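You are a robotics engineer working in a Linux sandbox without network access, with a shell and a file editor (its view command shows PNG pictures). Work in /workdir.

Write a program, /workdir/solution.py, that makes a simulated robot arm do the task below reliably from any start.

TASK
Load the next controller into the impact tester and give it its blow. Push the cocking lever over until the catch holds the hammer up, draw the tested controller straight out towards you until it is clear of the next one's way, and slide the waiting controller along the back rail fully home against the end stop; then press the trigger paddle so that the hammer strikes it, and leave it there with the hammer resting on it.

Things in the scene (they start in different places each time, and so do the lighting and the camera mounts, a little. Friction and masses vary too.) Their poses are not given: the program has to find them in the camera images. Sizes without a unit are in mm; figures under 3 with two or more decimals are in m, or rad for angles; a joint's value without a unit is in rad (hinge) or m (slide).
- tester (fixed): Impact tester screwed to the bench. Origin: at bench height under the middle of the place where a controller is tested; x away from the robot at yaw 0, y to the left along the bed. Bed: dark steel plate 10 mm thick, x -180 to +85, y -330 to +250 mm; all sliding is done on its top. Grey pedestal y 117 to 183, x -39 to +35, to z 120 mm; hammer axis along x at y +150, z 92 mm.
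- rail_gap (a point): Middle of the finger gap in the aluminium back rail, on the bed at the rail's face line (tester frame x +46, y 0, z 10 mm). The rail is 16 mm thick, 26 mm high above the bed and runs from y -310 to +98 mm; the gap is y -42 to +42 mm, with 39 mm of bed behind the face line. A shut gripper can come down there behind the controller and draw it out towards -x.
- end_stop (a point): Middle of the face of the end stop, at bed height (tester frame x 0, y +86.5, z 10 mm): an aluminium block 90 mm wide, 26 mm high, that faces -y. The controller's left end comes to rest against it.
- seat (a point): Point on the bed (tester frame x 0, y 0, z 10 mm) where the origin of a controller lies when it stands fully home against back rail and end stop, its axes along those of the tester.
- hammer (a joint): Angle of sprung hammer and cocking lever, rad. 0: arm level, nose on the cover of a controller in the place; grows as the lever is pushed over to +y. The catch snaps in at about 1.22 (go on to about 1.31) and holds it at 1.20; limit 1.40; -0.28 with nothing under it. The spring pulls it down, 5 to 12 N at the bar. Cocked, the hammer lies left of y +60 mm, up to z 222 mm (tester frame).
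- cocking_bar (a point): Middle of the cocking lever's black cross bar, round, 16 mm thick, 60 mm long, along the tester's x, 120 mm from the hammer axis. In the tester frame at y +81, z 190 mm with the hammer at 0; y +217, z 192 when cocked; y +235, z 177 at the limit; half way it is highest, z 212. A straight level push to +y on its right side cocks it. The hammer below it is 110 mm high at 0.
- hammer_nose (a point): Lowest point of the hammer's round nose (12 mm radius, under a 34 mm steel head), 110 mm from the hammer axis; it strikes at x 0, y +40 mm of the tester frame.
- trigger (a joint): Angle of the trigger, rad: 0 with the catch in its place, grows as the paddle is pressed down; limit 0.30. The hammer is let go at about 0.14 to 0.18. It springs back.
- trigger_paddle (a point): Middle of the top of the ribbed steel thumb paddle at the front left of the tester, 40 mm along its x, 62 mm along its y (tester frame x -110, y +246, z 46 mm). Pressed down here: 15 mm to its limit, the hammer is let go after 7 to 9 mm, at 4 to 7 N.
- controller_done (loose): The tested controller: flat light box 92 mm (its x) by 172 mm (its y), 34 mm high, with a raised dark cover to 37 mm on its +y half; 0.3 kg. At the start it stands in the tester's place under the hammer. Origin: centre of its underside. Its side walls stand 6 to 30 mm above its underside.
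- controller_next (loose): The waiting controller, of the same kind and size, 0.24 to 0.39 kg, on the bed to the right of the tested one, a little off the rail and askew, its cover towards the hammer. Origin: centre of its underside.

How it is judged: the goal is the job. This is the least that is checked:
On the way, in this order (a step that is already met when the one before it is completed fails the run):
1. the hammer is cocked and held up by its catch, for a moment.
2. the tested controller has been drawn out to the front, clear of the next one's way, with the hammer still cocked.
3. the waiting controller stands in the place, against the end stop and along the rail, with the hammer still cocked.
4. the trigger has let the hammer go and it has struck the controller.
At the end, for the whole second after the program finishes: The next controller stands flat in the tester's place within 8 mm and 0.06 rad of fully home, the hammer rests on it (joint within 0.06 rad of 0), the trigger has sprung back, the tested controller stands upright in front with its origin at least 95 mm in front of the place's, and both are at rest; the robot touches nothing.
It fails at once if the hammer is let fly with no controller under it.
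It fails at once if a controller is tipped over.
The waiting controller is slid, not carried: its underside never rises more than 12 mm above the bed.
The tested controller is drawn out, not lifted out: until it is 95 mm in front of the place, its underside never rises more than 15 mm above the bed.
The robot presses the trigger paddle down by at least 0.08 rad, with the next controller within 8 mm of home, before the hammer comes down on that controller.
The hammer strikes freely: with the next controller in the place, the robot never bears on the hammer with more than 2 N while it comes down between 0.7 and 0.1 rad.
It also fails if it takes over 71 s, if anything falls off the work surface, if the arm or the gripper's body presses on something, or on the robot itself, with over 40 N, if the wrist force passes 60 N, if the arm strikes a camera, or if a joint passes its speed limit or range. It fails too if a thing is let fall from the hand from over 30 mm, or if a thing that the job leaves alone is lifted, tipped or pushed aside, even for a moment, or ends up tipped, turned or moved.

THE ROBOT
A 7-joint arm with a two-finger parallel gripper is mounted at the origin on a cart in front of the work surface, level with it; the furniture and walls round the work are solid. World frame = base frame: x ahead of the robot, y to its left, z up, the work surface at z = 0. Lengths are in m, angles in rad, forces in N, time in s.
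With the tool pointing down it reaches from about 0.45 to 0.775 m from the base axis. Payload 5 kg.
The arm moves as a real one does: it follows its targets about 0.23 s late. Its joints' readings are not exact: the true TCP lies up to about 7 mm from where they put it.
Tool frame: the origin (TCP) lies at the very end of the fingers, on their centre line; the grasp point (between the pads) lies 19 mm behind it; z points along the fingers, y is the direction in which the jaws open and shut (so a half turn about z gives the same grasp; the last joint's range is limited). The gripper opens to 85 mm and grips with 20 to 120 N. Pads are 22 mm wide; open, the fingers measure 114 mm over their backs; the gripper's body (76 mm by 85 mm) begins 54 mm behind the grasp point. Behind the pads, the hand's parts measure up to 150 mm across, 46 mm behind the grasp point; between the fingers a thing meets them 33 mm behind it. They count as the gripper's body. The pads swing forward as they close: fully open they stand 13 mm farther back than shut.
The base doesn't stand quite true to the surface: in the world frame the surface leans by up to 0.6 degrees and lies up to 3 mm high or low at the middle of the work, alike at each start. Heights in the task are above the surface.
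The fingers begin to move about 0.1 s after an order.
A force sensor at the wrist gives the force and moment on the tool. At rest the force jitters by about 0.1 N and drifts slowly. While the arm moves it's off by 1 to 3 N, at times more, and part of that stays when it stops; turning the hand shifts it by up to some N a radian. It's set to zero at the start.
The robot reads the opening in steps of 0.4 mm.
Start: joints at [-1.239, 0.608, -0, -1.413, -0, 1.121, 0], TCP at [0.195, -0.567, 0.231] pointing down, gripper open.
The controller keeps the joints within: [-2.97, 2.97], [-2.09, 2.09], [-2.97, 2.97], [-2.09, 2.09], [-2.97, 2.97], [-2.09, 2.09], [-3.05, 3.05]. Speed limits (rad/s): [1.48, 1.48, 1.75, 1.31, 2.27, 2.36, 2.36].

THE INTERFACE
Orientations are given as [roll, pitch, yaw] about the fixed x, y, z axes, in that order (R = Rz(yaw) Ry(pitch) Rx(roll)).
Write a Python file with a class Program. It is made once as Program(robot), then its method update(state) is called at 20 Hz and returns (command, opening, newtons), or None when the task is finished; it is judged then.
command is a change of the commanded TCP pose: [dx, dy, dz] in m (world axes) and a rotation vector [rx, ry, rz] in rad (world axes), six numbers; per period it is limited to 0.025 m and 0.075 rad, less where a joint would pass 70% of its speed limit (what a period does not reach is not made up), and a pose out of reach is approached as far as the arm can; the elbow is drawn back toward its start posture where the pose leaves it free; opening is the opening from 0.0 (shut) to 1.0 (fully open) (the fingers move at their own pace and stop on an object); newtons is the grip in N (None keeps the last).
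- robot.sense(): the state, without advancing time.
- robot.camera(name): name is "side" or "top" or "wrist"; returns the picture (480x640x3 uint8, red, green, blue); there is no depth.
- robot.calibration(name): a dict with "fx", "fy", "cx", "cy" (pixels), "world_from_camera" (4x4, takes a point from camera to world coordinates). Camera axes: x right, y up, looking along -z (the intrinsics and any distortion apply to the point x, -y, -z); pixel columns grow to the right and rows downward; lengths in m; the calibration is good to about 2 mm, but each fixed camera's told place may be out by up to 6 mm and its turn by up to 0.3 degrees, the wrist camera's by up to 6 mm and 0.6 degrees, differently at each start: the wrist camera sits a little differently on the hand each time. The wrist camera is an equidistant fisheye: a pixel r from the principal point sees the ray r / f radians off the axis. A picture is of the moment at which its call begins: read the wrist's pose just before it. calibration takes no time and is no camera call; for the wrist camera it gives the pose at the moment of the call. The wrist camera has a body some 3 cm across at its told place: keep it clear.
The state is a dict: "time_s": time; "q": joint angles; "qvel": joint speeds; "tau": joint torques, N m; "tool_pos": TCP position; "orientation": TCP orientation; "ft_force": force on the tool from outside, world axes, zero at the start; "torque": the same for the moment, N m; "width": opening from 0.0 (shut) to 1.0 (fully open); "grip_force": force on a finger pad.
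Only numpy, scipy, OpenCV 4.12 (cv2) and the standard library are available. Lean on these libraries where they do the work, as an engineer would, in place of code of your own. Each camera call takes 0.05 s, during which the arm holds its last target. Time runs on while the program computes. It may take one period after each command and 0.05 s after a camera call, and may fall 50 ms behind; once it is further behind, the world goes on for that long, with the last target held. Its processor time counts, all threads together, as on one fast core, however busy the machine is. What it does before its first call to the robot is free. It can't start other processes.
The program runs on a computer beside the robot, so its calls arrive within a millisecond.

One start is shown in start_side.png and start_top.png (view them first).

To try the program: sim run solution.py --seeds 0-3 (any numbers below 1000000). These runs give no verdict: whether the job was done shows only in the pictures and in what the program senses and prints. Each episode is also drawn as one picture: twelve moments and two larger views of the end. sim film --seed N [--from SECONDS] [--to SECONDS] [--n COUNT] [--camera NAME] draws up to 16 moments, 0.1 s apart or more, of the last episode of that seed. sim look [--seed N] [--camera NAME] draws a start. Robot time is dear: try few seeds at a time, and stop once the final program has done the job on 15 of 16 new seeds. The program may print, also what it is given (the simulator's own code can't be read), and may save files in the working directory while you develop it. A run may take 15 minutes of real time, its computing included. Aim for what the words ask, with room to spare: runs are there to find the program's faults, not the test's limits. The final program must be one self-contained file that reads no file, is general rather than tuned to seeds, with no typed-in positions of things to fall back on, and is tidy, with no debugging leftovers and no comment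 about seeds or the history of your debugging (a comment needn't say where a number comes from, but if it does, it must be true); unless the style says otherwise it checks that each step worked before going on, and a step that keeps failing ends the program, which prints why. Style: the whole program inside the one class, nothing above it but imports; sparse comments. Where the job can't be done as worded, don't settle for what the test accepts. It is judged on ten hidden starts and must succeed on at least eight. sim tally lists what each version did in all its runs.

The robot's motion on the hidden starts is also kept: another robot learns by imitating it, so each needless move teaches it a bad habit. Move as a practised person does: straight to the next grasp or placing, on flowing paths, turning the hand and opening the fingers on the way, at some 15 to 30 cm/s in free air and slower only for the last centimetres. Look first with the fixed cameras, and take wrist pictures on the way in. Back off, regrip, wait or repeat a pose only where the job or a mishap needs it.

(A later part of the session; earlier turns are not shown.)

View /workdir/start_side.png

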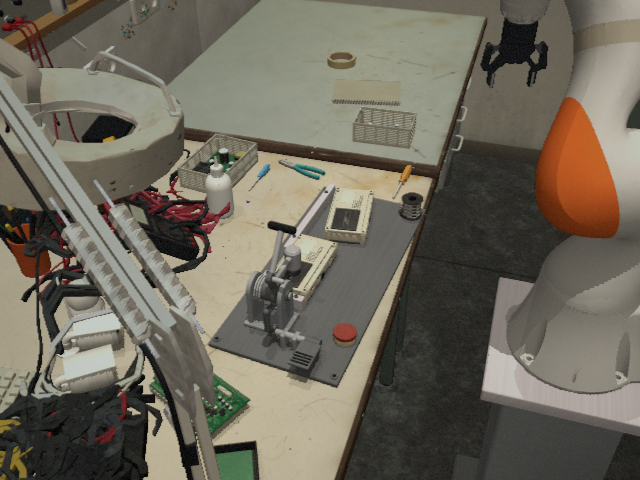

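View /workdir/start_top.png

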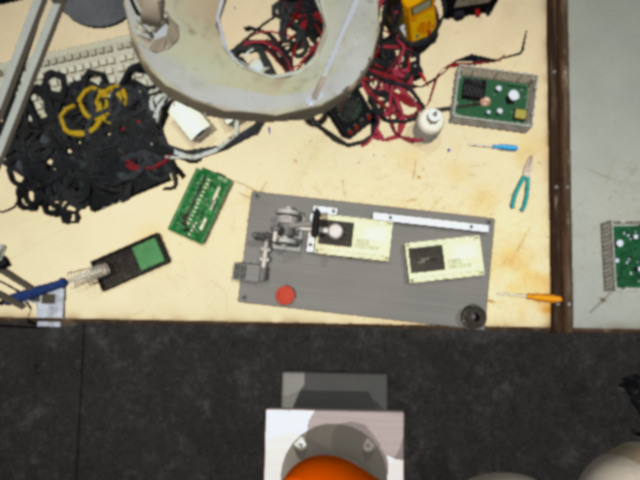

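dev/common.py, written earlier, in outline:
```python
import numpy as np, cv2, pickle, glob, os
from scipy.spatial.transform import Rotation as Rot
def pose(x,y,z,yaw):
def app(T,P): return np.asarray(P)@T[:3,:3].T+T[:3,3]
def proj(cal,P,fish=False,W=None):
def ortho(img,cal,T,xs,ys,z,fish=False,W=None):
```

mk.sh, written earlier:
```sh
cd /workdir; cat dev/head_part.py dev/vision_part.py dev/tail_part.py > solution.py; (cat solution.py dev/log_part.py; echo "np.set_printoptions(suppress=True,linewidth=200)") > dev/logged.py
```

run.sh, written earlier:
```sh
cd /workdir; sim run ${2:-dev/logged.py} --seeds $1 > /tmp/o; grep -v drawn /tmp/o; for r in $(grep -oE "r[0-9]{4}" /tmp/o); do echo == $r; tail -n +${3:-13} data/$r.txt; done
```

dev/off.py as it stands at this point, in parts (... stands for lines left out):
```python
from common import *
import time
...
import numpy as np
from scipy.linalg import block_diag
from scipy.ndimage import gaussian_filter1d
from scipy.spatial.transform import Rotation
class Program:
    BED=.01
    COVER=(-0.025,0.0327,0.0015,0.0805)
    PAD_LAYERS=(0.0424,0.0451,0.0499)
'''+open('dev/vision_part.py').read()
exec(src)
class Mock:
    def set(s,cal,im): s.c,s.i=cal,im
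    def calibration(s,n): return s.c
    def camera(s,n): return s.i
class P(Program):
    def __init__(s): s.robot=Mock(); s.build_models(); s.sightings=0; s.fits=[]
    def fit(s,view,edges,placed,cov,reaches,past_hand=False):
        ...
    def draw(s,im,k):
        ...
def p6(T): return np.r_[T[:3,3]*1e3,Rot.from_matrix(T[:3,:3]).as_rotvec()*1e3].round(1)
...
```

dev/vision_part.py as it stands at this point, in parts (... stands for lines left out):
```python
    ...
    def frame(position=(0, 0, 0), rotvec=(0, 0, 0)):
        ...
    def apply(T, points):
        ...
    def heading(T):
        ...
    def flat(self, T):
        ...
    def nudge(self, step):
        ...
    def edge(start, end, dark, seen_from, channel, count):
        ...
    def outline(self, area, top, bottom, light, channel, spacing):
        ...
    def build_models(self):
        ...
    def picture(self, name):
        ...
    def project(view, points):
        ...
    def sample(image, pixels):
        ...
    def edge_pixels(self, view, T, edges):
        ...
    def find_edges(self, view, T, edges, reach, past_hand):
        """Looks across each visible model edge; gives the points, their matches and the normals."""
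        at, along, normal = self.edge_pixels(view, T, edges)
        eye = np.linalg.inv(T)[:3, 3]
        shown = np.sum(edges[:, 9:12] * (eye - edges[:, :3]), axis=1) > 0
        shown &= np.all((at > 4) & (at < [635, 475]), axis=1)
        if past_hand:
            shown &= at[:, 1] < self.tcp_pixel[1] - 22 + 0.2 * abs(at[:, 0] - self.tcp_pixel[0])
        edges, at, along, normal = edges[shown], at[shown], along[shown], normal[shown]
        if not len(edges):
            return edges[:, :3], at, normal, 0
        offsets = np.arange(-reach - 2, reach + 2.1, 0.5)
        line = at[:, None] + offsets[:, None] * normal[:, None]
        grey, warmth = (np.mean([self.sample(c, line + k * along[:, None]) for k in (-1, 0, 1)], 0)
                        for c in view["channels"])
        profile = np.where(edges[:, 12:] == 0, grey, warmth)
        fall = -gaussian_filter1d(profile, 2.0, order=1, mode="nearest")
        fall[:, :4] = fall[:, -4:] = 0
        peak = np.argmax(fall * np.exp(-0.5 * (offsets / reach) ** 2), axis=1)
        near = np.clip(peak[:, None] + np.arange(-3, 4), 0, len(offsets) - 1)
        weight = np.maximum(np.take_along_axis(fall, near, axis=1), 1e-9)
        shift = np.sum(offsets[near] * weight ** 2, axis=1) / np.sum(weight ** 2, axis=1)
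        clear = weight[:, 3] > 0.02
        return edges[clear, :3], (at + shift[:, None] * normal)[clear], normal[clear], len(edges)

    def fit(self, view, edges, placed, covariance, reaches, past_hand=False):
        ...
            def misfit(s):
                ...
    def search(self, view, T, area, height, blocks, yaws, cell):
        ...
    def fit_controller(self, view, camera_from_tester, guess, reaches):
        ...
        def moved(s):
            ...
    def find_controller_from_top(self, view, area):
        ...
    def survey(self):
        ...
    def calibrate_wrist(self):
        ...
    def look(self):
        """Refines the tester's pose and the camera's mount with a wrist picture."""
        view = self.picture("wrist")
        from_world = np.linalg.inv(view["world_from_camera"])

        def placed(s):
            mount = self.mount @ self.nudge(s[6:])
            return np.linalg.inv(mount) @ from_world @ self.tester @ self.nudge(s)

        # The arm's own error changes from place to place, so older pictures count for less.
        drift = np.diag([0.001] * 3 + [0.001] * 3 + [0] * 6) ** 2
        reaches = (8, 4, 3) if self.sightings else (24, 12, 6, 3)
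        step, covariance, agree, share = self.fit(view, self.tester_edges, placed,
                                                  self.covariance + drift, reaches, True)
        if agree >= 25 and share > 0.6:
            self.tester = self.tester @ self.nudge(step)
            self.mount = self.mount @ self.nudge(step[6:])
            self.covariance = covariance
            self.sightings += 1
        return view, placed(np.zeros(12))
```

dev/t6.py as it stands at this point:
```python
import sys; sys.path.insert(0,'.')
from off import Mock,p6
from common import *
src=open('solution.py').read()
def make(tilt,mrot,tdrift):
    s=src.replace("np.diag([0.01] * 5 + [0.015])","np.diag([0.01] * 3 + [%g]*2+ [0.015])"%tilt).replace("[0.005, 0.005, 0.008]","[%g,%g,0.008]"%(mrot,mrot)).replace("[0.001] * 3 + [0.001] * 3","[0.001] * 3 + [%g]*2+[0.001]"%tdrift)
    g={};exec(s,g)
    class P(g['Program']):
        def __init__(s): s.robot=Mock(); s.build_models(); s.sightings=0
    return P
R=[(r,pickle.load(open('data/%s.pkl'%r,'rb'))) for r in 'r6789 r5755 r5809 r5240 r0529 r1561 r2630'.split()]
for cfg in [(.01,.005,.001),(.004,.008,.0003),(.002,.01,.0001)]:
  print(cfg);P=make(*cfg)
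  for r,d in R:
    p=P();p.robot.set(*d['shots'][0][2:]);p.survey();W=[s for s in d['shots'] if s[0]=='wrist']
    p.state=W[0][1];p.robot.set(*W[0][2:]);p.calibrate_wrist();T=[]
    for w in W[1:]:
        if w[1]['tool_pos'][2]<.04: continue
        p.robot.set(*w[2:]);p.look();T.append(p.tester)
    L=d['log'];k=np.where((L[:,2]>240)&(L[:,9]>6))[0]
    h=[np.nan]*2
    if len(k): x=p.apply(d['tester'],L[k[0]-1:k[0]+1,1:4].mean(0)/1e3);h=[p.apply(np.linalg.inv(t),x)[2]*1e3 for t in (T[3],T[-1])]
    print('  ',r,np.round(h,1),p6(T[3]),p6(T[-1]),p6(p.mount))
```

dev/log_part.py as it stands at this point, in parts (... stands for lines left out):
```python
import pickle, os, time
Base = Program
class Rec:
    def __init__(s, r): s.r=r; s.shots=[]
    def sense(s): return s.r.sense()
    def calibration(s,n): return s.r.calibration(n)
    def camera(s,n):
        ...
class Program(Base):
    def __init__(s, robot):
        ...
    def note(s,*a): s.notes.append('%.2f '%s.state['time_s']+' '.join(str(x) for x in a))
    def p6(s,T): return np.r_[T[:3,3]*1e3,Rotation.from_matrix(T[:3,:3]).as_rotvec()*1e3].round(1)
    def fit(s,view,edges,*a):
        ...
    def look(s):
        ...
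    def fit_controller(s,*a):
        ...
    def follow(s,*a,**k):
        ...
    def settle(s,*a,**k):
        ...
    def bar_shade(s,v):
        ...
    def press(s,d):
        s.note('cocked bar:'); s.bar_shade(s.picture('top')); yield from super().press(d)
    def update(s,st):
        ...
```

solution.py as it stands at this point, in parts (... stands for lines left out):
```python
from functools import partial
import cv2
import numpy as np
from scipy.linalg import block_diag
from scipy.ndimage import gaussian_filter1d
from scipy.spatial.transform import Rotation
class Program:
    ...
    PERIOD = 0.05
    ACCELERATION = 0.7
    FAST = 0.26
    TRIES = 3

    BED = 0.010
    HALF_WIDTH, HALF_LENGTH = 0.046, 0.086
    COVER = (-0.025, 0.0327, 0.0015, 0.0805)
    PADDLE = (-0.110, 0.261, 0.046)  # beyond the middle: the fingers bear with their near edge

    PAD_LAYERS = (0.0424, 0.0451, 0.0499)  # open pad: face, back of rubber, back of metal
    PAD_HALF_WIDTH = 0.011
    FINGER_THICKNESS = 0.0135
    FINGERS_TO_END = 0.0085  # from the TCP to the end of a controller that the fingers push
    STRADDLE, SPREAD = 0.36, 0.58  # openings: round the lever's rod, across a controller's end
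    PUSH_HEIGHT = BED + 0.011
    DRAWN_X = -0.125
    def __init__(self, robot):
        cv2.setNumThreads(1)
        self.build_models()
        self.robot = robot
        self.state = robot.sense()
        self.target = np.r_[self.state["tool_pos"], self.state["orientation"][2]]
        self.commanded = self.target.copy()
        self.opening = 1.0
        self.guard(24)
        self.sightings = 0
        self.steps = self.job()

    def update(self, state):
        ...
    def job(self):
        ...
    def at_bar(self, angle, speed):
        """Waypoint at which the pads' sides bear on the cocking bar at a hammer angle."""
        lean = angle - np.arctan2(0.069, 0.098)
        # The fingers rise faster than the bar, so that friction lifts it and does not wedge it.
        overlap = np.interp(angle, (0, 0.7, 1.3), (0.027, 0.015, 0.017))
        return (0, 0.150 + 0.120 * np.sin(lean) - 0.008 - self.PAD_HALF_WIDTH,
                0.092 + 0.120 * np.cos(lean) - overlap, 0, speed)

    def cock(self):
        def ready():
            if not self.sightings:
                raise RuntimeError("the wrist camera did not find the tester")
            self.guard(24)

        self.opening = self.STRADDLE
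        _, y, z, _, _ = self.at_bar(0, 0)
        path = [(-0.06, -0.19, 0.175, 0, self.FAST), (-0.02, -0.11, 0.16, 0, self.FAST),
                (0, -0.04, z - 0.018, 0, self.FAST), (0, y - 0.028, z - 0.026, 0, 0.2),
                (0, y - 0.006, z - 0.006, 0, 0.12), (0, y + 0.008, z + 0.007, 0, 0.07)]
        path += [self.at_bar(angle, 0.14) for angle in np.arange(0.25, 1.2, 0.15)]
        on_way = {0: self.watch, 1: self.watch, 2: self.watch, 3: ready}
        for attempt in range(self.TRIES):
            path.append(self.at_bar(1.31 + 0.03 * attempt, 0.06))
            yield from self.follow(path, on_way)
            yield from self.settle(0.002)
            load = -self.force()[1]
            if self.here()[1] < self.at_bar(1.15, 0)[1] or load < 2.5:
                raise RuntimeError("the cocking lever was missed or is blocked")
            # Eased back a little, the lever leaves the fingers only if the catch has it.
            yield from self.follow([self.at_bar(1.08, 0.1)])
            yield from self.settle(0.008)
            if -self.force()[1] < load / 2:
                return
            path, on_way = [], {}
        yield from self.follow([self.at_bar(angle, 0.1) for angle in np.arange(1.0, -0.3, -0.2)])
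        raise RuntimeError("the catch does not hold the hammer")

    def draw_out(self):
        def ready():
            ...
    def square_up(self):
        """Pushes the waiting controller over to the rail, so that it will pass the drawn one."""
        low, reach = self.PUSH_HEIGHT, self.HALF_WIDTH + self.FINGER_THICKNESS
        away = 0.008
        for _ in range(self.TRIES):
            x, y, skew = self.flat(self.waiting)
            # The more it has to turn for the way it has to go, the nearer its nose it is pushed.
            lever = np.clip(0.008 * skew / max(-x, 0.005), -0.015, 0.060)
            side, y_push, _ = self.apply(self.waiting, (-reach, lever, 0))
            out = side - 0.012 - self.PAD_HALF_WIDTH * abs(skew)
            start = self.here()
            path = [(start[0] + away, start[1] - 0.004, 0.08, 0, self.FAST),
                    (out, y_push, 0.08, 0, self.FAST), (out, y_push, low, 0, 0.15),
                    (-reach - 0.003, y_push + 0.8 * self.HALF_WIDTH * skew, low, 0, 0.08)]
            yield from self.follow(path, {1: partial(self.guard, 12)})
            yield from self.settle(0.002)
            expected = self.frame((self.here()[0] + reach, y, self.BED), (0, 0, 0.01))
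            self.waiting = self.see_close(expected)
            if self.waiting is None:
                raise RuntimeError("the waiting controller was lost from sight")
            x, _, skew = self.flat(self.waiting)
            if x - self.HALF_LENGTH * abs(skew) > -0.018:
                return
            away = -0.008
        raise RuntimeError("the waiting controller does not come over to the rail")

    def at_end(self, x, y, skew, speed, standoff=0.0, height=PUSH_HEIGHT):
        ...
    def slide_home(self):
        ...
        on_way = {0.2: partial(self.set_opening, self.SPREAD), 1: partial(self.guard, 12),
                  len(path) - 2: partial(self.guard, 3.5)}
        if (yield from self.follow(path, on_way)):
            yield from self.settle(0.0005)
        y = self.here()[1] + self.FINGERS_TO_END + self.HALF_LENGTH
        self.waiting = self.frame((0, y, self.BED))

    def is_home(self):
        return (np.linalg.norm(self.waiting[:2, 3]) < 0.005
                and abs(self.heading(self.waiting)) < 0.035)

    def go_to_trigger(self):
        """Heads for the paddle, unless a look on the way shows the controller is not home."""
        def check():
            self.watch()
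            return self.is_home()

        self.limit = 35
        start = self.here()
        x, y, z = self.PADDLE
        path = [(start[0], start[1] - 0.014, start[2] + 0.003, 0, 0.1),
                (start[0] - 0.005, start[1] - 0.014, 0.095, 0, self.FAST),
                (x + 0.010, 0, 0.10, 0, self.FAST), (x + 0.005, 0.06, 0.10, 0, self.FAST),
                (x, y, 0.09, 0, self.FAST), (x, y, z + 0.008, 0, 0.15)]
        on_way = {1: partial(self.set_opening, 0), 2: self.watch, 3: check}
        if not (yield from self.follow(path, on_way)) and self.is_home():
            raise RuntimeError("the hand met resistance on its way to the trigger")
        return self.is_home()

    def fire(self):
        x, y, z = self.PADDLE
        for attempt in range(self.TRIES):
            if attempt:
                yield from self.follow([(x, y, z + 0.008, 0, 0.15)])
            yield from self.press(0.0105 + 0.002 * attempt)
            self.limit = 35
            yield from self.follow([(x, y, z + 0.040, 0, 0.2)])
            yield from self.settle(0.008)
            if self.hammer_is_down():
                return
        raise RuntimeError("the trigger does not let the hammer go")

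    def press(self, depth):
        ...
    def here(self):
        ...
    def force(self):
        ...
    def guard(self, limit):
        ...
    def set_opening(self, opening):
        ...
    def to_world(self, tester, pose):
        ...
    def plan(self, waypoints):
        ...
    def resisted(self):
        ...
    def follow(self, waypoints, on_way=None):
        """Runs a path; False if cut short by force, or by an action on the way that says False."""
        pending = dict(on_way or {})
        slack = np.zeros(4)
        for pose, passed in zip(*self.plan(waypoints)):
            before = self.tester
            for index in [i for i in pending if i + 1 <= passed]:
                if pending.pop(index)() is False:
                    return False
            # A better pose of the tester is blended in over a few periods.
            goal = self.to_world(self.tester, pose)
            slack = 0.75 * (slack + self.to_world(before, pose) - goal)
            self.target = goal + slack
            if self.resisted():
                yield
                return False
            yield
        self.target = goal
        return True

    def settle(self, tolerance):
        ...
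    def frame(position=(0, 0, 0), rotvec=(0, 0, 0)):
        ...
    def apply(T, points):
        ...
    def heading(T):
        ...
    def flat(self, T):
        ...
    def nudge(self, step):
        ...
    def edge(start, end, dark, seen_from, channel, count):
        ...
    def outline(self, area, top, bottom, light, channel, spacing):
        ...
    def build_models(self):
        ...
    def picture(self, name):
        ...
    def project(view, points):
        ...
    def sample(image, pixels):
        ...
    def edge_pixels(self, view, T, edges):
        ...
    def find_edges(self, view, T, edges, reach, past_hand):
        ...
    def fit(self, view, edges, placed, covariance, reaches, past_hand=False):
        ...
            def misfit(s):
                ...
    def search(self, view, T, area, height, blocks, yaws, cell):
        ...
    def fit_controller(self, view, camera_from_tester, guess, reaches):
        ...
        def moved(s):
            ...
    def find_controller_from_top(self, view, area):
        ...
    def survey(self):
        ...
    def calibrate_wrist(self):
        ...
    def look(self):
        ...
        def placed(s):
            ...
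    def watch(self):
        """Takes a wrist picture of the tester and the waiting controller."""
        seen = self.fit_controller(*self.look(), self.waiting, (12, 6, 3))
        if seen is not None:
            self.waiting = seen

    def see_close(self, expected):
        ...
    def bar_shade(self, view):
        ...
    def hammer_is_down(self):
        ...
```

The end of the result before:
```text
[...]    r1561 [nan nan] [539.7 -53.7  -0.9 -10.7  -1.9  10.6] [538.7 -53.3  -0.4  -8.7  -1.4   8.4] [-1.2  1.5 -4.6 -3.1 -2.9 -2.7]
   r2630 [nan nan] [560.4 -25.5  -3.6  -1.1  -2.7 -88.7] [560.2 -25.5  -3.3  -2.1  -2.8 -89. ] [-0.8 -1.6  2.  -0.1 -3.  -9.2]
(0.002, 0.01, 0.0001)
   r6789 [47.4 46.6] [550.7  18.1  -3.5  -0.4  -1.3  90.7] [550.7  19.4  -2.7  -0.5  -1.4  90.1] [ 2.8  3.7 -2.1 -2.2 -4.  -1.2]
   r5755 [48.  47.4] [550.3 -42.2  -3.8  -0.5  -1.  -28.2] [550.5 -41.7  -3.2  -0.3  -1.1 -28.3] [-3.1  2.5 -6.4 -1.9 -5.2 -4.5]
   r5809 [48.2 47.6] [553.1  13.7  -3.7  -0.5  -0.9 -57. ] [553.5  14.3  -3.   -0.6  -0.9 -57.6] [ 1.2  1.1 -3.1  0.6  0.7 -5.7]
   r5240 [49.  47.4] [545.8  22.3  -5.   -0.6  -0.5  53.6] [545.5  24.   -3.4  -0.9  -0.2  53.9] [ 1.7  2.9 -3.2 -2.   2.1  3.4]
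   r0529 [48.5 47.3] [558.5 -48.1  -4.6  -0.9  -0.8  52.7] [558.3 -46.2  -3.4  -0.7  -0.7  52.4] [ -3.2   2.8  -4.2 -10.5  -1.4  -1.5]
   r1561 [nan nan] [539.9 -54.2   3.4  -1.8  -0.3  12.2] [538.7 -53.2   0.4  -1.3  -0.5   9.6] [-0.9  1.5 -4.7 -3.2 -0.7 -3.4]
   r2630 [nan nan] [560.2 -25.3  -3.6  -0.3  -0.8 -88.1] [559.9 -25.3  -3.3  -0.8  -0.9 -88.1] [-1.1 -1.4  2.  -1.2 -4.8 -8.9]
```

```bash
cd /workdir; head -16 data/r1561.txt; cat > dev/t7.py <<'E'
import sys; sys.path.insert(0,'.')
from off import Mock,p6
from common import *
import solution
class P(solution.Program):
    def __init__(s): s.robot=Mock(); s.build_models(); s.sightings=0; s.fits=[]
    def fit(s,view,edges,placed,cov,reaches,past_hand=False):
        r=super().fit(view,edges,placed,cov,reaches,past_hand)
        T=placed(r[0]); pts,found,n,_=s.find_edges(view,T,edges,reaches[-1],past_hand)
        s.fits.append((r[2],round(r[3],2),pts,found,s.project(view,s.apply(T,pts)),n,T)); return r
d=pickle.load(open('data/%s.pkl'%sys.argv[1],'rb'));p=P();p.robot.set(*d['shots'][0][2:]);p.survey();W=[s for s in d['shots'] if s[0]=='wrist']
p.state=W[0][1];p.robot.set(*W[0][2:]);p.calibrate_wrist();O=[]
for w in W[1:]:
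    if w[1]['tool_pos'][2]<.04: continue
    p.robot.set(*w[2:]);p.look();im=cv2.resize(w[3],None,fx=1.5,fy=1.5);print(p.fits[-1][:2],p6(p.tester),p6(p.mount))
    for a,b in zip(*p.fits[-1][3:5]): cv2.circle(im,tuple(np.round(b*1.5+.25).astype(int)),2,(0,255,0) if np.linalg.norm(a-b)<1 else (255,0,0),-1)
    O.append(im[:560])
cv2.imwrite('pics/t.png',np.vstack([np.hstack(O[i:i+2]) for i in (0,2,4)])[...,::-1])
E
python3 dev/t7.py r1561
```

View /workdir/pics/t.png

```text
0.00 bar 4.03
0.00    ctrl (189, 0.95) [ -19.4 -226.   134.5]
1.85 look (63, 0.94) [530.7 -54.1   9.3  -2.7   3.6  15.2] at [-109. -253.  176.]
1.85    ctrl (74, 0.54) [ -19.5 -224.7  155.6]
2.30 look (77, 0.87) [534.2 -51.9   6.9  -4.5  -1.4  14. ] at [ -52. -174.  170.]
2.30    ctrl (72, 0.36) None
2.70 look (69, 0.95) [538.4 -54.2   0.7 -19.4  -1.6   7.5] at [-19. -92. 161.]
2.70    ctrl (88, 0.59) [ -18.5 -226.8  159.6]
5.05 follow True [  0.2 198.9 173.2] [ 1.3 -5.   5.5]
5.35 settle [  0.1 206.7 167.9] [ 1.8 -4.9  5.9]
5.80 follow True [  0.1 194.2 176.5] [0.9 0.1 0.2]
5.90 settle [  0.1 189.6 179.7] [0.4 0.3 0.6]
7.80 look (88, 0.98) [540.3 -55.   -2.3 -23.4  -3.9   8. ] at [ 69.   2. 186.]
9.75 follow True [-50.   -0.1  20.9] [ 0.5  1.7 -1.2]
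10.00 settle [-63.1  -0.   21. ] [ 0.6  1.6 -1.9]
10.00    ctrl (57, 0.86) [-122.8   -0.2    1. ]
(63, 0.94) [530.6 -54.1   9.3  -2.7   3.6  15.2] [-0.9  1.1 -4.4  0.5  0.5  0.5]
(77, 0.87) [534.2 -51.9   6.9  -4.5  -1.4  14. ] [-0.9  0.9 -4.3  2.2  0.2  0.2]
(69, 0.95) [538.4 -54.2   0.7 -19.4  -1.6   7.5] [-0.8  0.6 -4.3  3.9  0.9 -0.9]
(88, 0.98) [540.3 -55.   -2.3 -23.4  -3.9   8. ] [-0.9  0.2 -4.1  7.1 -0.6 -1.7]
(48, 0.92) [538.7 -54.3  -4.3 -20.5  -2.5   6.4] [-0.9  0.5 -4.2  4.4 -0.4 -2.5]
(50, 0.77) [539.4 -53.8  -1.7 -18.   -2.6   6.1] [-0.9  0.9 -4.4  1.7 -0.6 -2.7]
(50, 0.77) [539.3 -54.   -1.3 -17.9  -3.1   6.2] [-0.9  0.9 -4.4  1.6 -0.6 -2.8]
```

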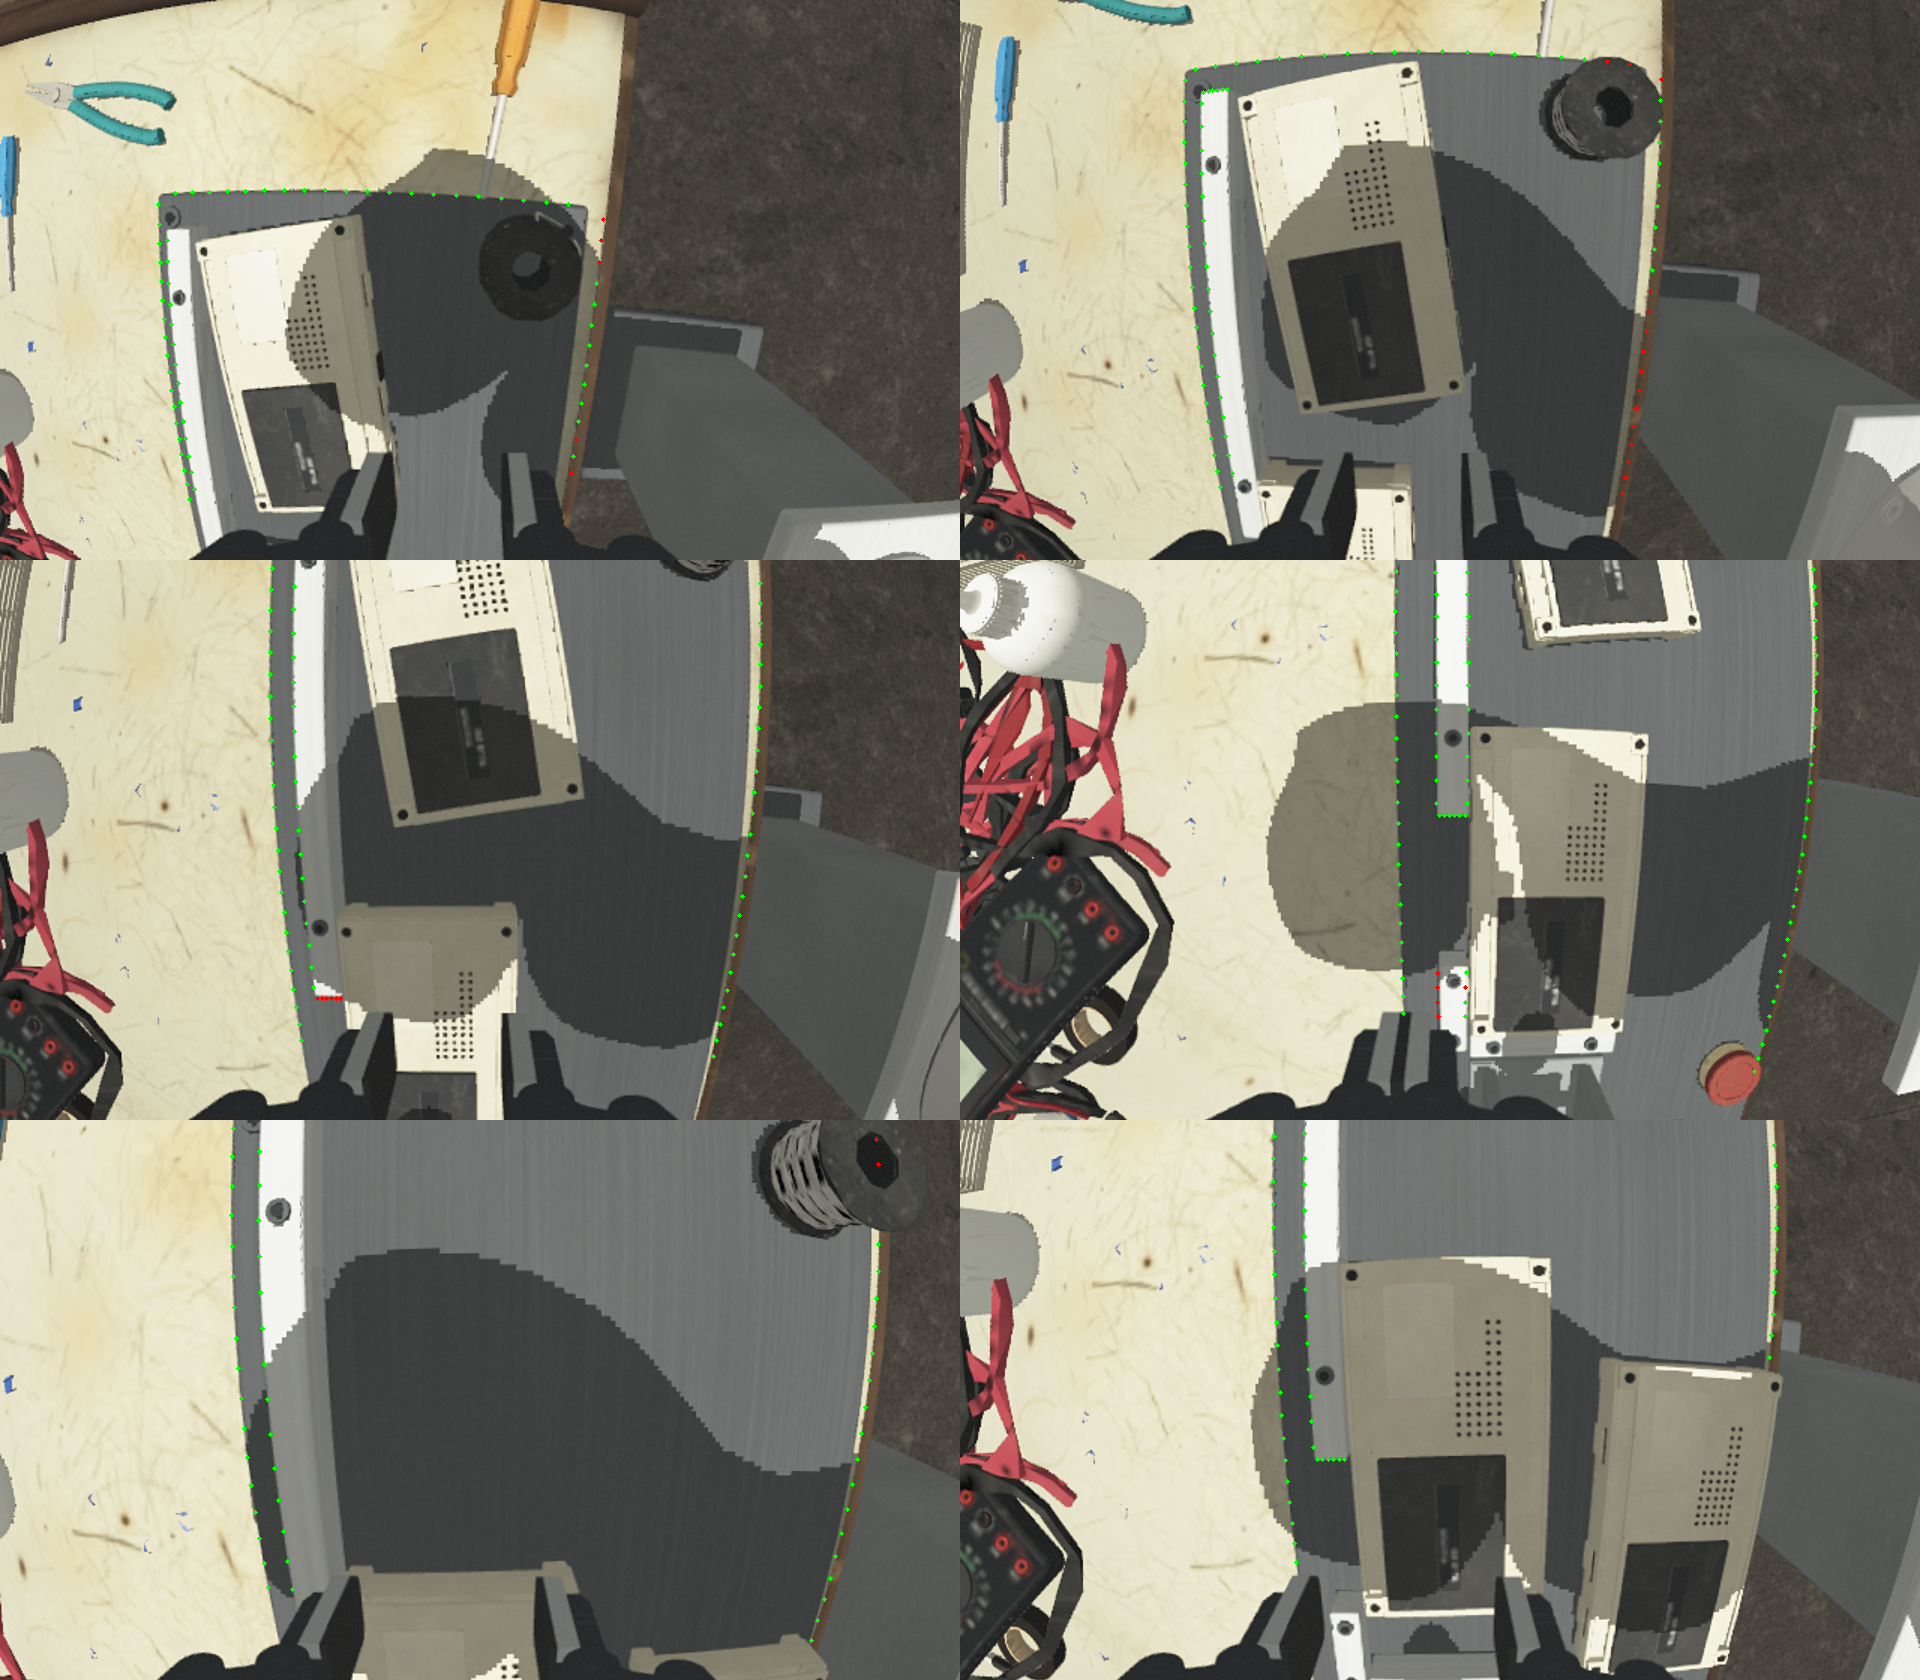

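```bash
cd /workdir; python3 - <<'E'
p='dev/vision_part.py';s=open(p).read()
def rep(a,b,n=1):
    global s
    assert s.count(a)>=1,a
    s=s.replace(a,b)
a=s.index("        grey, warmth = (np.mean");b=s.index("        fall[:, :4]")
s=s[:a]+'''        profiles = [np.mean([self.sample(c, line + k * along[:, None]) for k in (-1, 0, 1)], 0)
                    for c in view["channels"]]
        grey, warmth = -gaussian_filter1d(profiles, 2.0, order=1, mode="nearest")
        # An edge whose warmer side is the darker one is the bench's brown trim.
        fall = np.where(edges[:, 12:] == 0, grey, warmth + 2 * np.minimum(grey, 0))
'''+s[b:]
rep("np.diag([0.01] * 5 + [0.015])","np.diag([0.01, 0.01, 0.005, 0.004, 0.004, 0.015])")
rep("[0.005, 0.005, 0.008]","[0.008] * 3")
rep("np.diag([0.001] * 3 + [0.001] * 3 + [0] * 6)","np.diag([0.001] * 3 + [0.0003, 0.0003, 0.001] + [0] * 6)")
open(p,'w').write(s)
E
sh dev/mk.sh; sed -i 's/^for cfg in .*/for cfg in [(0,0,0)]:/' dev/t6.py; python3 dev/t6.py; python3 dev/t5.py | awk 'NR%5==0'; python3 dev/off.py | head -20| cut -c1-150;  python3 dev/t7.py r1561
```

View /workdir/pics/t.png

```text
(0, 0, 0)
   r6789 [48.  46.9] [551.   18.   -3.5  -1.5  -4.1  89.8] [550.8  19.1  -2.4  -1.5  -4.1  89.5] [ 3.1  3.6 -2.1 -1.3 -2.1 -1.5]
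   r5755 [48.5 47.5] [550.6 -42.4  -3.8  -1.4  -3.3 -29. ] [550.7 -41.9  -2.9  -1.   -3.4 -29. ] [-2.8  2.5 -6.4 -1.5 -3.5 -4.8]
   r5809 [48.5 47.6] [553.3  13.5  -3.6  -1.   -2.8 -57.2] [553.6  14.1  -2.7  -1.1  -2.5 -57.3] [ 1.3  0.9 -3.2  1.6  1.6 -5.9]
   r5240 [49.5 47.8] [545.9  22.2  -5.1  -1.8  -1.4  53.1] [545.6  23.9  -3.3  -2.3  -0.7  53.7] [ 1.7  2.8 -3.2 -1.2  2.1  3.3]
   r0529 [49.3 47.7] [558.7 -48.5  -4.6  -3.1  -2.6  52. ] [558.4 -46.5  -3.2  -2.3  -2.2  51.7] [-3.   2.6 -4.1 -8.8 -0.3 -1.7]
   r1561 [nan nan] [539.6 -53.2  -3.2  -1.7  -4.6  15.5] [539.2 -52.9  -3.2  -2.   -4.5  14. ] [-1.4  1.1 -4.4  0.3 -3.9 -1.2]
   r2630 [nan nan] [560.4 -25.5  -3.6  -0.9  -2.8 -88.6] [560.2 -25.6  -3.3  -1.8  -2.9 -88.8] [-0.8 -1.6  2.  -0.  -2.9 -9.2]
r5755 5 (54, 0.82) [-122.7   -1.2   -0.5]
r5755 6 (95, 0.89) [  -2.8 -234.4   19.2]
r0529 5 (38, 0.58) [-122.5   -1.    -2.6]
r0529 6 (48, 0.73) [  -4.  -218.7    2.9]
(69, 1.0) [537.6 -53.6  -1.3  -0.3   0.3  15.7] [-0.9  1.2 -4.5  0.   0.4  0.5]
(86, 0.96) [538.4 -53.5  -2.7  -1.4  -1.6  15.4] [-1.2  1.2 -4.4 -0.2 -1.6  0.6]
(74, 1.0) [539.  -52.5  -3.2  -1.7  -3.1  15.8] [-1.4  1.2 -4.4 -0.4 -2.9  0.6]
(89, 1.0) [539.6 -53.2  -3.2  -1.7  -4.6  15.5] [-1.5  1.2 -4.4 -0.1 -3.6  0.3]
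(48, 0.92) [537.9 -53.2  -3.1  -2.2  -3.8  14.7] [-1.4  1.1 -4.4  0.1 -3.7 -0.7]
(51, 0.77) [539.2 -52.9  -3.2  -2.1  -4.2  14.1] [-1.4  1.1 -4.4  0.3 -3.7 -1.2]
(50, 0.76) [539.2 -52.9  -3.2  -2.   -4.5  14. ] [-1.4  1.1 -4.4  0.3 -3.9 -1.2]
Traceback (most recent call last):
  File "/workdir/dev/off.py", line 34, in <module>
    d=pickle.load(open(f,'rb')); p=P(); p.robot.set(d['top_cal'],d['top']); t=time.time(); ok=p.survey(); t=time.time()-t
                                                                                              ~~~~~~~~^^
  File "<string>", line 213, in survey
AttributeError: 'P' object has no attribute 'bar_shade'
```

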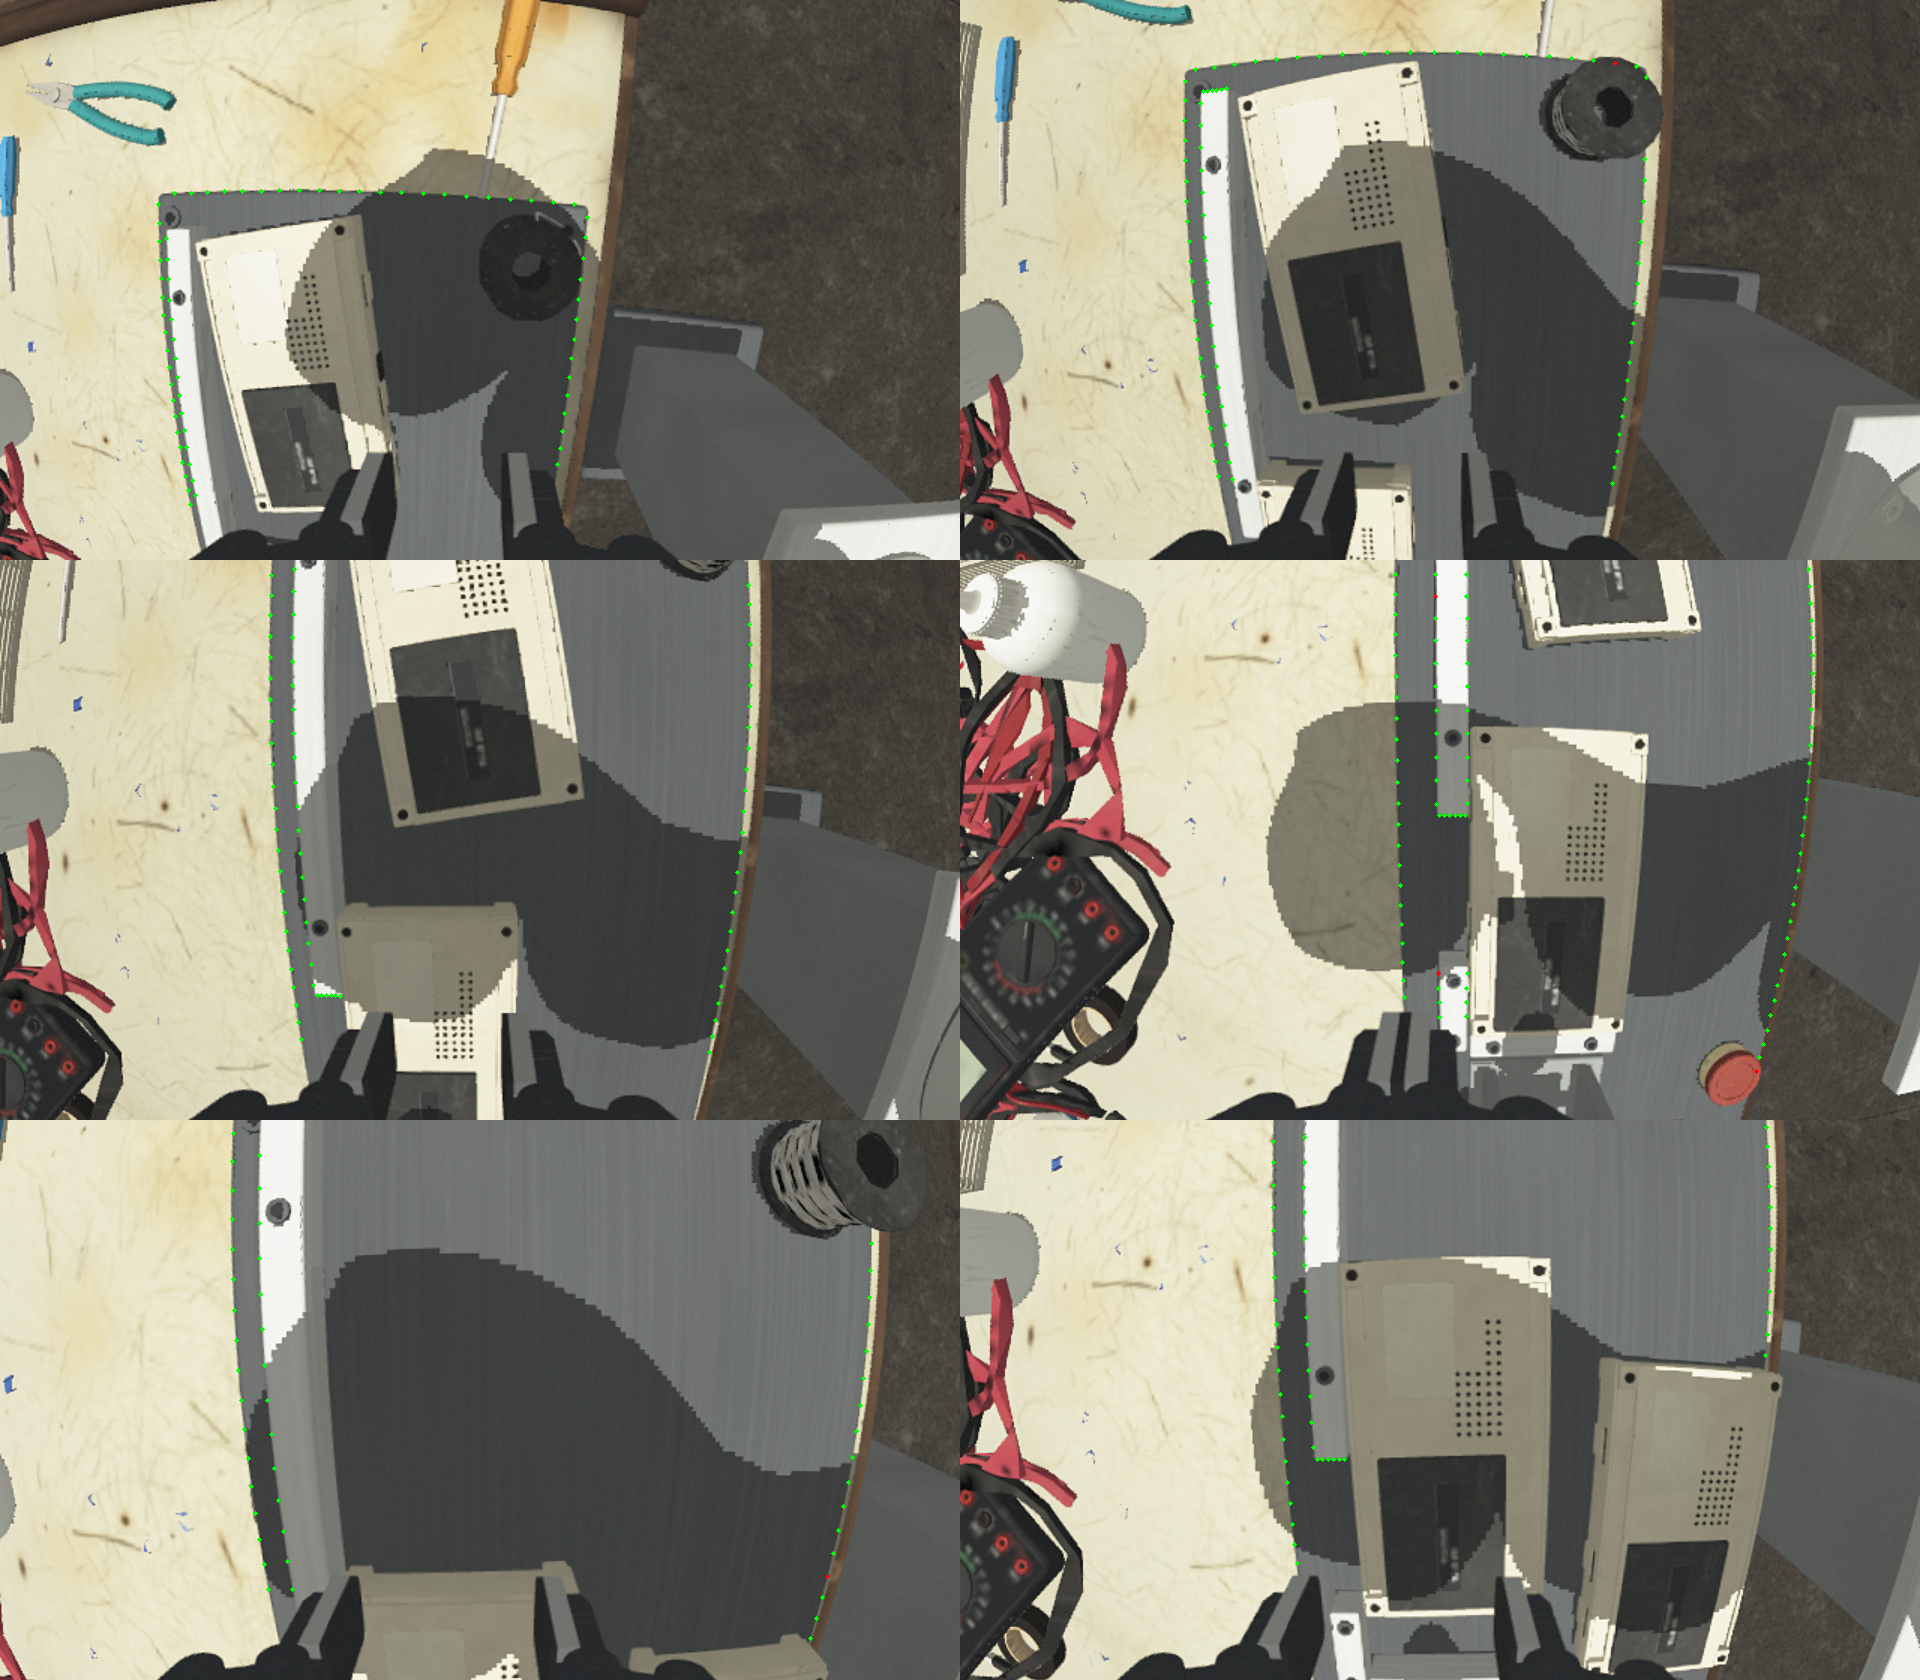

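```bash
cd /workdir; python3 - <<'E'
p='dev/head_part.py';s=open(p).read()
def rep(a,b,n=1):
    global s
    assert s.count(a)>=1,a
    s=s.replace(a,b)
rep("        lean = angle - np.arctan2(0.069, 0.098)\n","        lean = angle - self.LEVER_UPRIGHT\n")
rep("    PADDLE = (","    LEVER_UPRIGHT = np.arctan2(0.069, 0.098)  # hammer angle at which the bar is highest\n    PADDLE = (")
rep("    def cock(self):",'''    def spring_load(self, angle):
        lean = angle - self.LEVER_UPRIGHT
        return self.force() @ (0, -np.cos(lean), np.sin(lean))

    def cock(self):''')
rep("load = -self.force()[1]","load = self.spring_load(1.31)")
rep("load < 2.5","load < 3")
rep("if -self.force()[1] < load / 2:","if self.spring_load(1.08) < load / 2:")
rep("self.follow(path, {1: partial(self.guard, 12)})","self.follow(path, {0.6: self.look, 1: partial(self.guard, 12)})")
rep("{0: self.watch, 1: self.watch, 2: self.watch, 3: ready}","{0: self.watch, 1: self.watch, 2: self.watch, 3: ready}")
a=s.index("    def is_home");b=s.index("        self.limit = 35\n        start")
s=s[:a]+'''    def go_to_trigger(self):
        """Heads for the paddle, unless a look on the way shows the controller is not home."""
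        home = None

        def check():
            nonlocal home
            seen = self.watch()
            x, y, skew = self.flat(self.waiting)
            home = bool(seen is not None and np.hypot(x, y) < 0.005 and abs(skew) < 0.035)
            return home

'''+s[b:]
rep('''{1: partial(self.set_opening, 0), 2: self.watch, 3: check}
        if not (yield from self.follow(path, on_way)) and self.is_home():
''','''{1: partial(self.set_opening, 0), 3: check}
        if not (yield from self.follow(path, on_way)) and home is not False:
''')
rep("        return self.is_home()\n","        return home\n")
rep('''        """Runs a path; False if cut short by force, or by an action on the way that says False."""''','''        """Runs a path, calling on_way[i] at waypoint i. False if force or such a call stops it."""''')
rep("        self.sightings = 0\n","        self.sightings = 0\n")
open(p,'w').write(s)
p='dev/tail_part.py';s=open(p).read()
rep("(12, 6, 3))\n        if seen is not None:\n            self.waiting = seen\n","(20, 10, 5, 3))\n        if seen is not None:\n            self.waiting = seen\n        return seen\n")
open(p,'w').write(s)
p='dev/log_part.py';s=open(p).read()
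rep("s.note('cocked bar:'); s.bar_shade(s.picture('top')); ","")
open(p,'w').write(s)
E
sh dev/mk.sh; awk 'length>100{print FILENAME": "FNR}' solution.py; sh dev/run.sh 10-13 dev/logged.py 1 | grep -v follow\ True
```

```text
solution.py: 298
solution.py: 611
seed 10: ran (22.5 s)
  peaks (forces smoothed over 0.04 s; joint_speed as a share of its limit): {'wrist_N': 12.33, 'joint_speed': 0.5}
  printed:
    r4790
seed 11: ran (22.55 s)
  peaks (forces smoothed over 0.04 s; joint_speed as a share of its limit): {'wrist_N': 12.08, 'joint_speed': 0.45}
  printed:
    r7189
seed 12: ran (22.65 s)
  peaks (forces smoothed over 0.04 s; joint_speed as a share of its limit): {'wrist_N': 12.14, 'joint_speed': 0.42}
  printed:
    r5145
seed 13: ran (22.65 s)
  peaks (forces smoothed over 0.04 s; joint_speed as a share of its limit): {'wrist_N': 12.44, 'joint_speed': 0.53}
  printed:
    r4156
4 run
== r4790
0.00 bar 4.3
0.00    ctrl (198, 1.0) [ -31.3 -206.2   99.3]
1.90 look (70, 1.0) [560.3 -57.3  -1.7  -0.4  -0.3 -74.1] at [-110. -248.  187.]
1.90    ctrl (120, 0.95) [ -29.7 -204.2  104.3]
2.35 look (85, 0.93) [560.6 -56.9  -3.1  -1.7  -1.7 -73.9] at [ -52. -168.  173.]
2.35    ctrl (189, 0.95) [ -29.7 -205.2  102.3]
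2.70 look (74, 0.99) [560.7 -55.9  -3.5  -1.9  -3.2 -73.1] at [ -19. -101.  159.]
2.70    ctrl (166, 1.0) [ -29.5 -206.2  103.5]
5.40 settle [  0.2 206.7 167.9] [ 2.  -4.9  5.6]
5.95 settle [  0.1 189.6 179.7] [0.7 0.3 0.1]
7.85 look (88, 0.99) [561.  -56.5  -3.7  -2.1  -4.6 -73.2] at [ 70.   3. 183.]
10.05 settle [-63.1  -0.   21. ] [-0.3  0.3 -1.8]
10.05    ctrl (38, 0.6) [-122.8   -1.7    0.9]
11.00 look (52, 0.87) [560.5 -55.8  -2.9  -1.7  -4.8 -73. ] at [-67. -51.  77.]
12.65 settle [ -64.2 -180.8   21.1] [-0.2  0.3 -0.2]
12.65    ctrl (96, 0.93) [  -3.9 -207.3    9. ]
16.65 follow False [ -1.5 -95.2  21. ] [ -1.3 -11.4  -0.6]
18.15 look (46, 0.74) [560.9 -55.6  -2.6  -1.5  -5.2 -73.1] at [-93.   9.  99.]
18.15    ctrl (116, 0.89) [ 0.1  1.3 -1.6]
20.40 settle [-110.1  261.    38.2] [-0.4 -0.4  1.1]
21.05 settle [-109.8  261.1   78.5] [-0.2  0.2  0.6]
21.05 bar 4.24
21.05 final top: next, done
21.05    ctrl (168, 0.85) [-1.9  0.2 -2.1]
21.05    ctrl (198, 1.0) [-124.9   -1.1   -3.6]
== r7189
0.00 bar 3.77
0.00    ctrl (196, 0.99) [ -12.7 -215.3  138.5]
1.90 look (63, 0.93) [539.  -25.3  -0.2   0.    2.  -99.2] at [-110. -261.  186.]
1.90    ctrl (110, 0.85) [ -12.9 -213.2  150.5]
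2.35 look (71, 0.79) [ 540.9  -24.5   -0.9   -0.7    3.  -100.5] at [ -56. -173.  172.]
2.35    ctrl (132, 0.67) [ -12.9 -215.9  149.5]
2.70 look (62, 0.82) [541.  -24.2  -2.2  -1.7   3.  -98.6] at [ -21. -103.  160.]
2.70    ctrl (117, 0.7) [ -13.6 -213.4  164.6]
5.40 settle [  0.3 206.6 167.9] [ 2.1 -6.   5.6]
5.95 settle [  0.1 189.6 179.7] [ 0.2 -0.8 -0. ]
7.85 look (75, 0.83) [540.5 -27.1  -2.8  -1.9   0.9 -99.3] at [ 71.   5. 183.]
10.05 settle [-63.1  -0.   21. ] [ 0.4  0.2 -2.1]
10.05    ctrl (53, 0.8) [-122.8    0.3   -1.3]
10.95 look (47, 0.8) [540.4 -26.8  -2.8  -2.4   1.  -98.7] at [-64. -41.  77.]
12.50 settle [ -63.9 -158.2   21.1] [-1.2  0.   0.9]
12.50    ctrl (105, 0.93) [  -2.6 -215.3   20.4]
16.70 follow False [ -1.5 -95.   21. ] [-1.2 -9.2  0.5]
18.20 look (47, 0.76) [540.6 -25.5  -2.9  -2.8   0.5 -98.8] at [-92.   8. 100.]
18.20    ctrl (104, 0.79) [-0.4  0.6 -0.1]
20.45 settle [-110.   261.    38.2] [ 0.1 -0.8  1.8]
21.10 settle [-109.8  261.1   78.5] [-0.3 -0.3  1. ]
21.10 bar 3.68
21.10 final top: next, done
21.10    ctrl (182, 0.92) [-0.5 -1.6 -1.3]
21.10    ctrl (198, 1.0) [-124.7   -0.6    0.2]
== r5145
0.00 bar 3.98
0.00    ctrl (197, 0.99) [ -14.  -210.9  147.6]
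2.10 look (65, 0.94) [543.8  16.7  -1.6   0.2  -0.2 -69.2] at [-103. -249.  186.]
2.10    ctrl (122, 0.98) [ -15.6 -206.1  166. ]
2.55 look (82, 0.91) [544.1  17.4  -3.   -1.1  -1.5 -69.3] at [ -51. -167.  173.]
2.55    ctrl (186, 0.94) [ -15.5 -207.6  162.6]
2.90 look (65, 0.9) [544.2  18.5  -3.5  -1.6  -2.4 -69. ] at [ -18. -101.  159.]
2.90    ctrl (162, 1.0) [ -15.4 -208.6  163.8]
5.60 settle [  0.2 206.7 167.8] [ 0.3 -6.   5.1]
6.15 settle [  0.1 189.6 179.7] [-0.8 -1.2  0.5]
8.05 look (81, 0.92) [544.2  18.1  -3.9  -2.4  -3.9 -69.5] at [ 71.   2. 183.]
10.25 settle [-63.1   0.   21. ] [ 1.   0.3 -0.8]
10.25    ctrl (64, 0.94) [-122.9   -1.8   -1.1]
11.15 look (47, 0.85) [544.   18.7  -3.   -2.1  -4.1 -69.3] at [-65. -40.  76.]
12.70 settle [ -63.9 -153.3   21.1] [-0.6  0.9  0.2]
12.70    ctrl (97, 0.92) [  -2.5 -210.5   19. ]
16.80 follow False [ -1.5 -95.5  21. ] [ -0.9 -10.9   0.1]
18.30 look (43, 0.73) [544.4  18.9  -2.8  -2.   -4.5 -69.3] at [-93.   9.  99.]
18.30    ctrl (115, 0.88) [-0.1  1.3 -2. ]
20.55 settle [-110.1  261.    38.2] [ 0.1 -0.5  1.5]
21.20 settle [-109.8  261.2   78.5] [-0.4 -0.3  1.5]
21.20 bar 3.9
21.20 final top: next, done
21.20    ctrl (191, 0.96) [-1.5 -2.3  5.8]
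21.20    ctrl (198, 1.0) [-123.2   -4.3    0.1]
== r4156
0.00 bar 4.35
0.00    ctrl (198, 1.0) [ -28.1 -208.8  228.3]
1.90 look (70, 0.96) [556.4 -70.6  -2.1  -1.4   0.8 -35. ] at [-106. -239.  187.]
1.90    ctrl (127, 0.94) [ -27.1 -205.4  237.2]
2.35 look (87, 0.95) [556.9 -70.   -3.1  -2.6  -0.1 -34.8] at [ -48. -162.  172.]
2.35    ctrl (194, 0.98) [ -27.2 -206.   234.4]
2.70 look (73, 0.99) [557.  -68.9  -3.2  -2.8  -1.2 -34.5] at [-16. -96. 157.]
2.70    ctrl (161, 1.0) [ -26.9 -207.1  236.6]
5.35 settle [  0.2 206.5 168. ] [ 1.5 -5.5  5.2]
5.90 settle [  0.1 189.6 179.7] [ 0.1 -0.1  0.3]
7.80 look (87, 0.99) [557.2 -69.1  -3.   -2.7  -2.5 -34.8] at [ 71.   2. 182.]
10.00 settle [-63.1  -0.   21. ] [ 0.1 -0.1 -1.8]
10.00    ctrl (40, 0.61) [-123.     0.2   -2.8]
10.95 look (50, 0.86) [557.1 -68.7  -2.7  -2.5  -2.9 -34.5] at [-71. -49.  78.]
12.65 settle [ -63.9 -154.2   21. ] [-0.7  0.   0.2]
12.65    ctrl (97, 0.91) [  -2.5 -209.7   21.5]
16.80 follow False [ -1.5 -95.   21. ] [ -0.7 -12.6  -0.1]
18.30 look (46, 0.78) [557.3 -68.7  -2.5  -2.3  -3.3 -34.5] at [-92.   9.  99.]
18.30    ctrl (116, 0.89) [ 0.1  1.4 -1.8]
20.55 settle [-110.1  261.    38.2] [-0.1 -0.6  1.8]
21.20 settle [-109.8  261.1   78.4] [ 0.1 -0.2  1.1]
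21.20 bar 4.29
21.20 final top: next, done
21.20    ctrl (165, 0.83) [-1.2 -0.6 -5.7]
21.20    ctrl (198, 1.0) [-125.    -0.1   -2.4]
```

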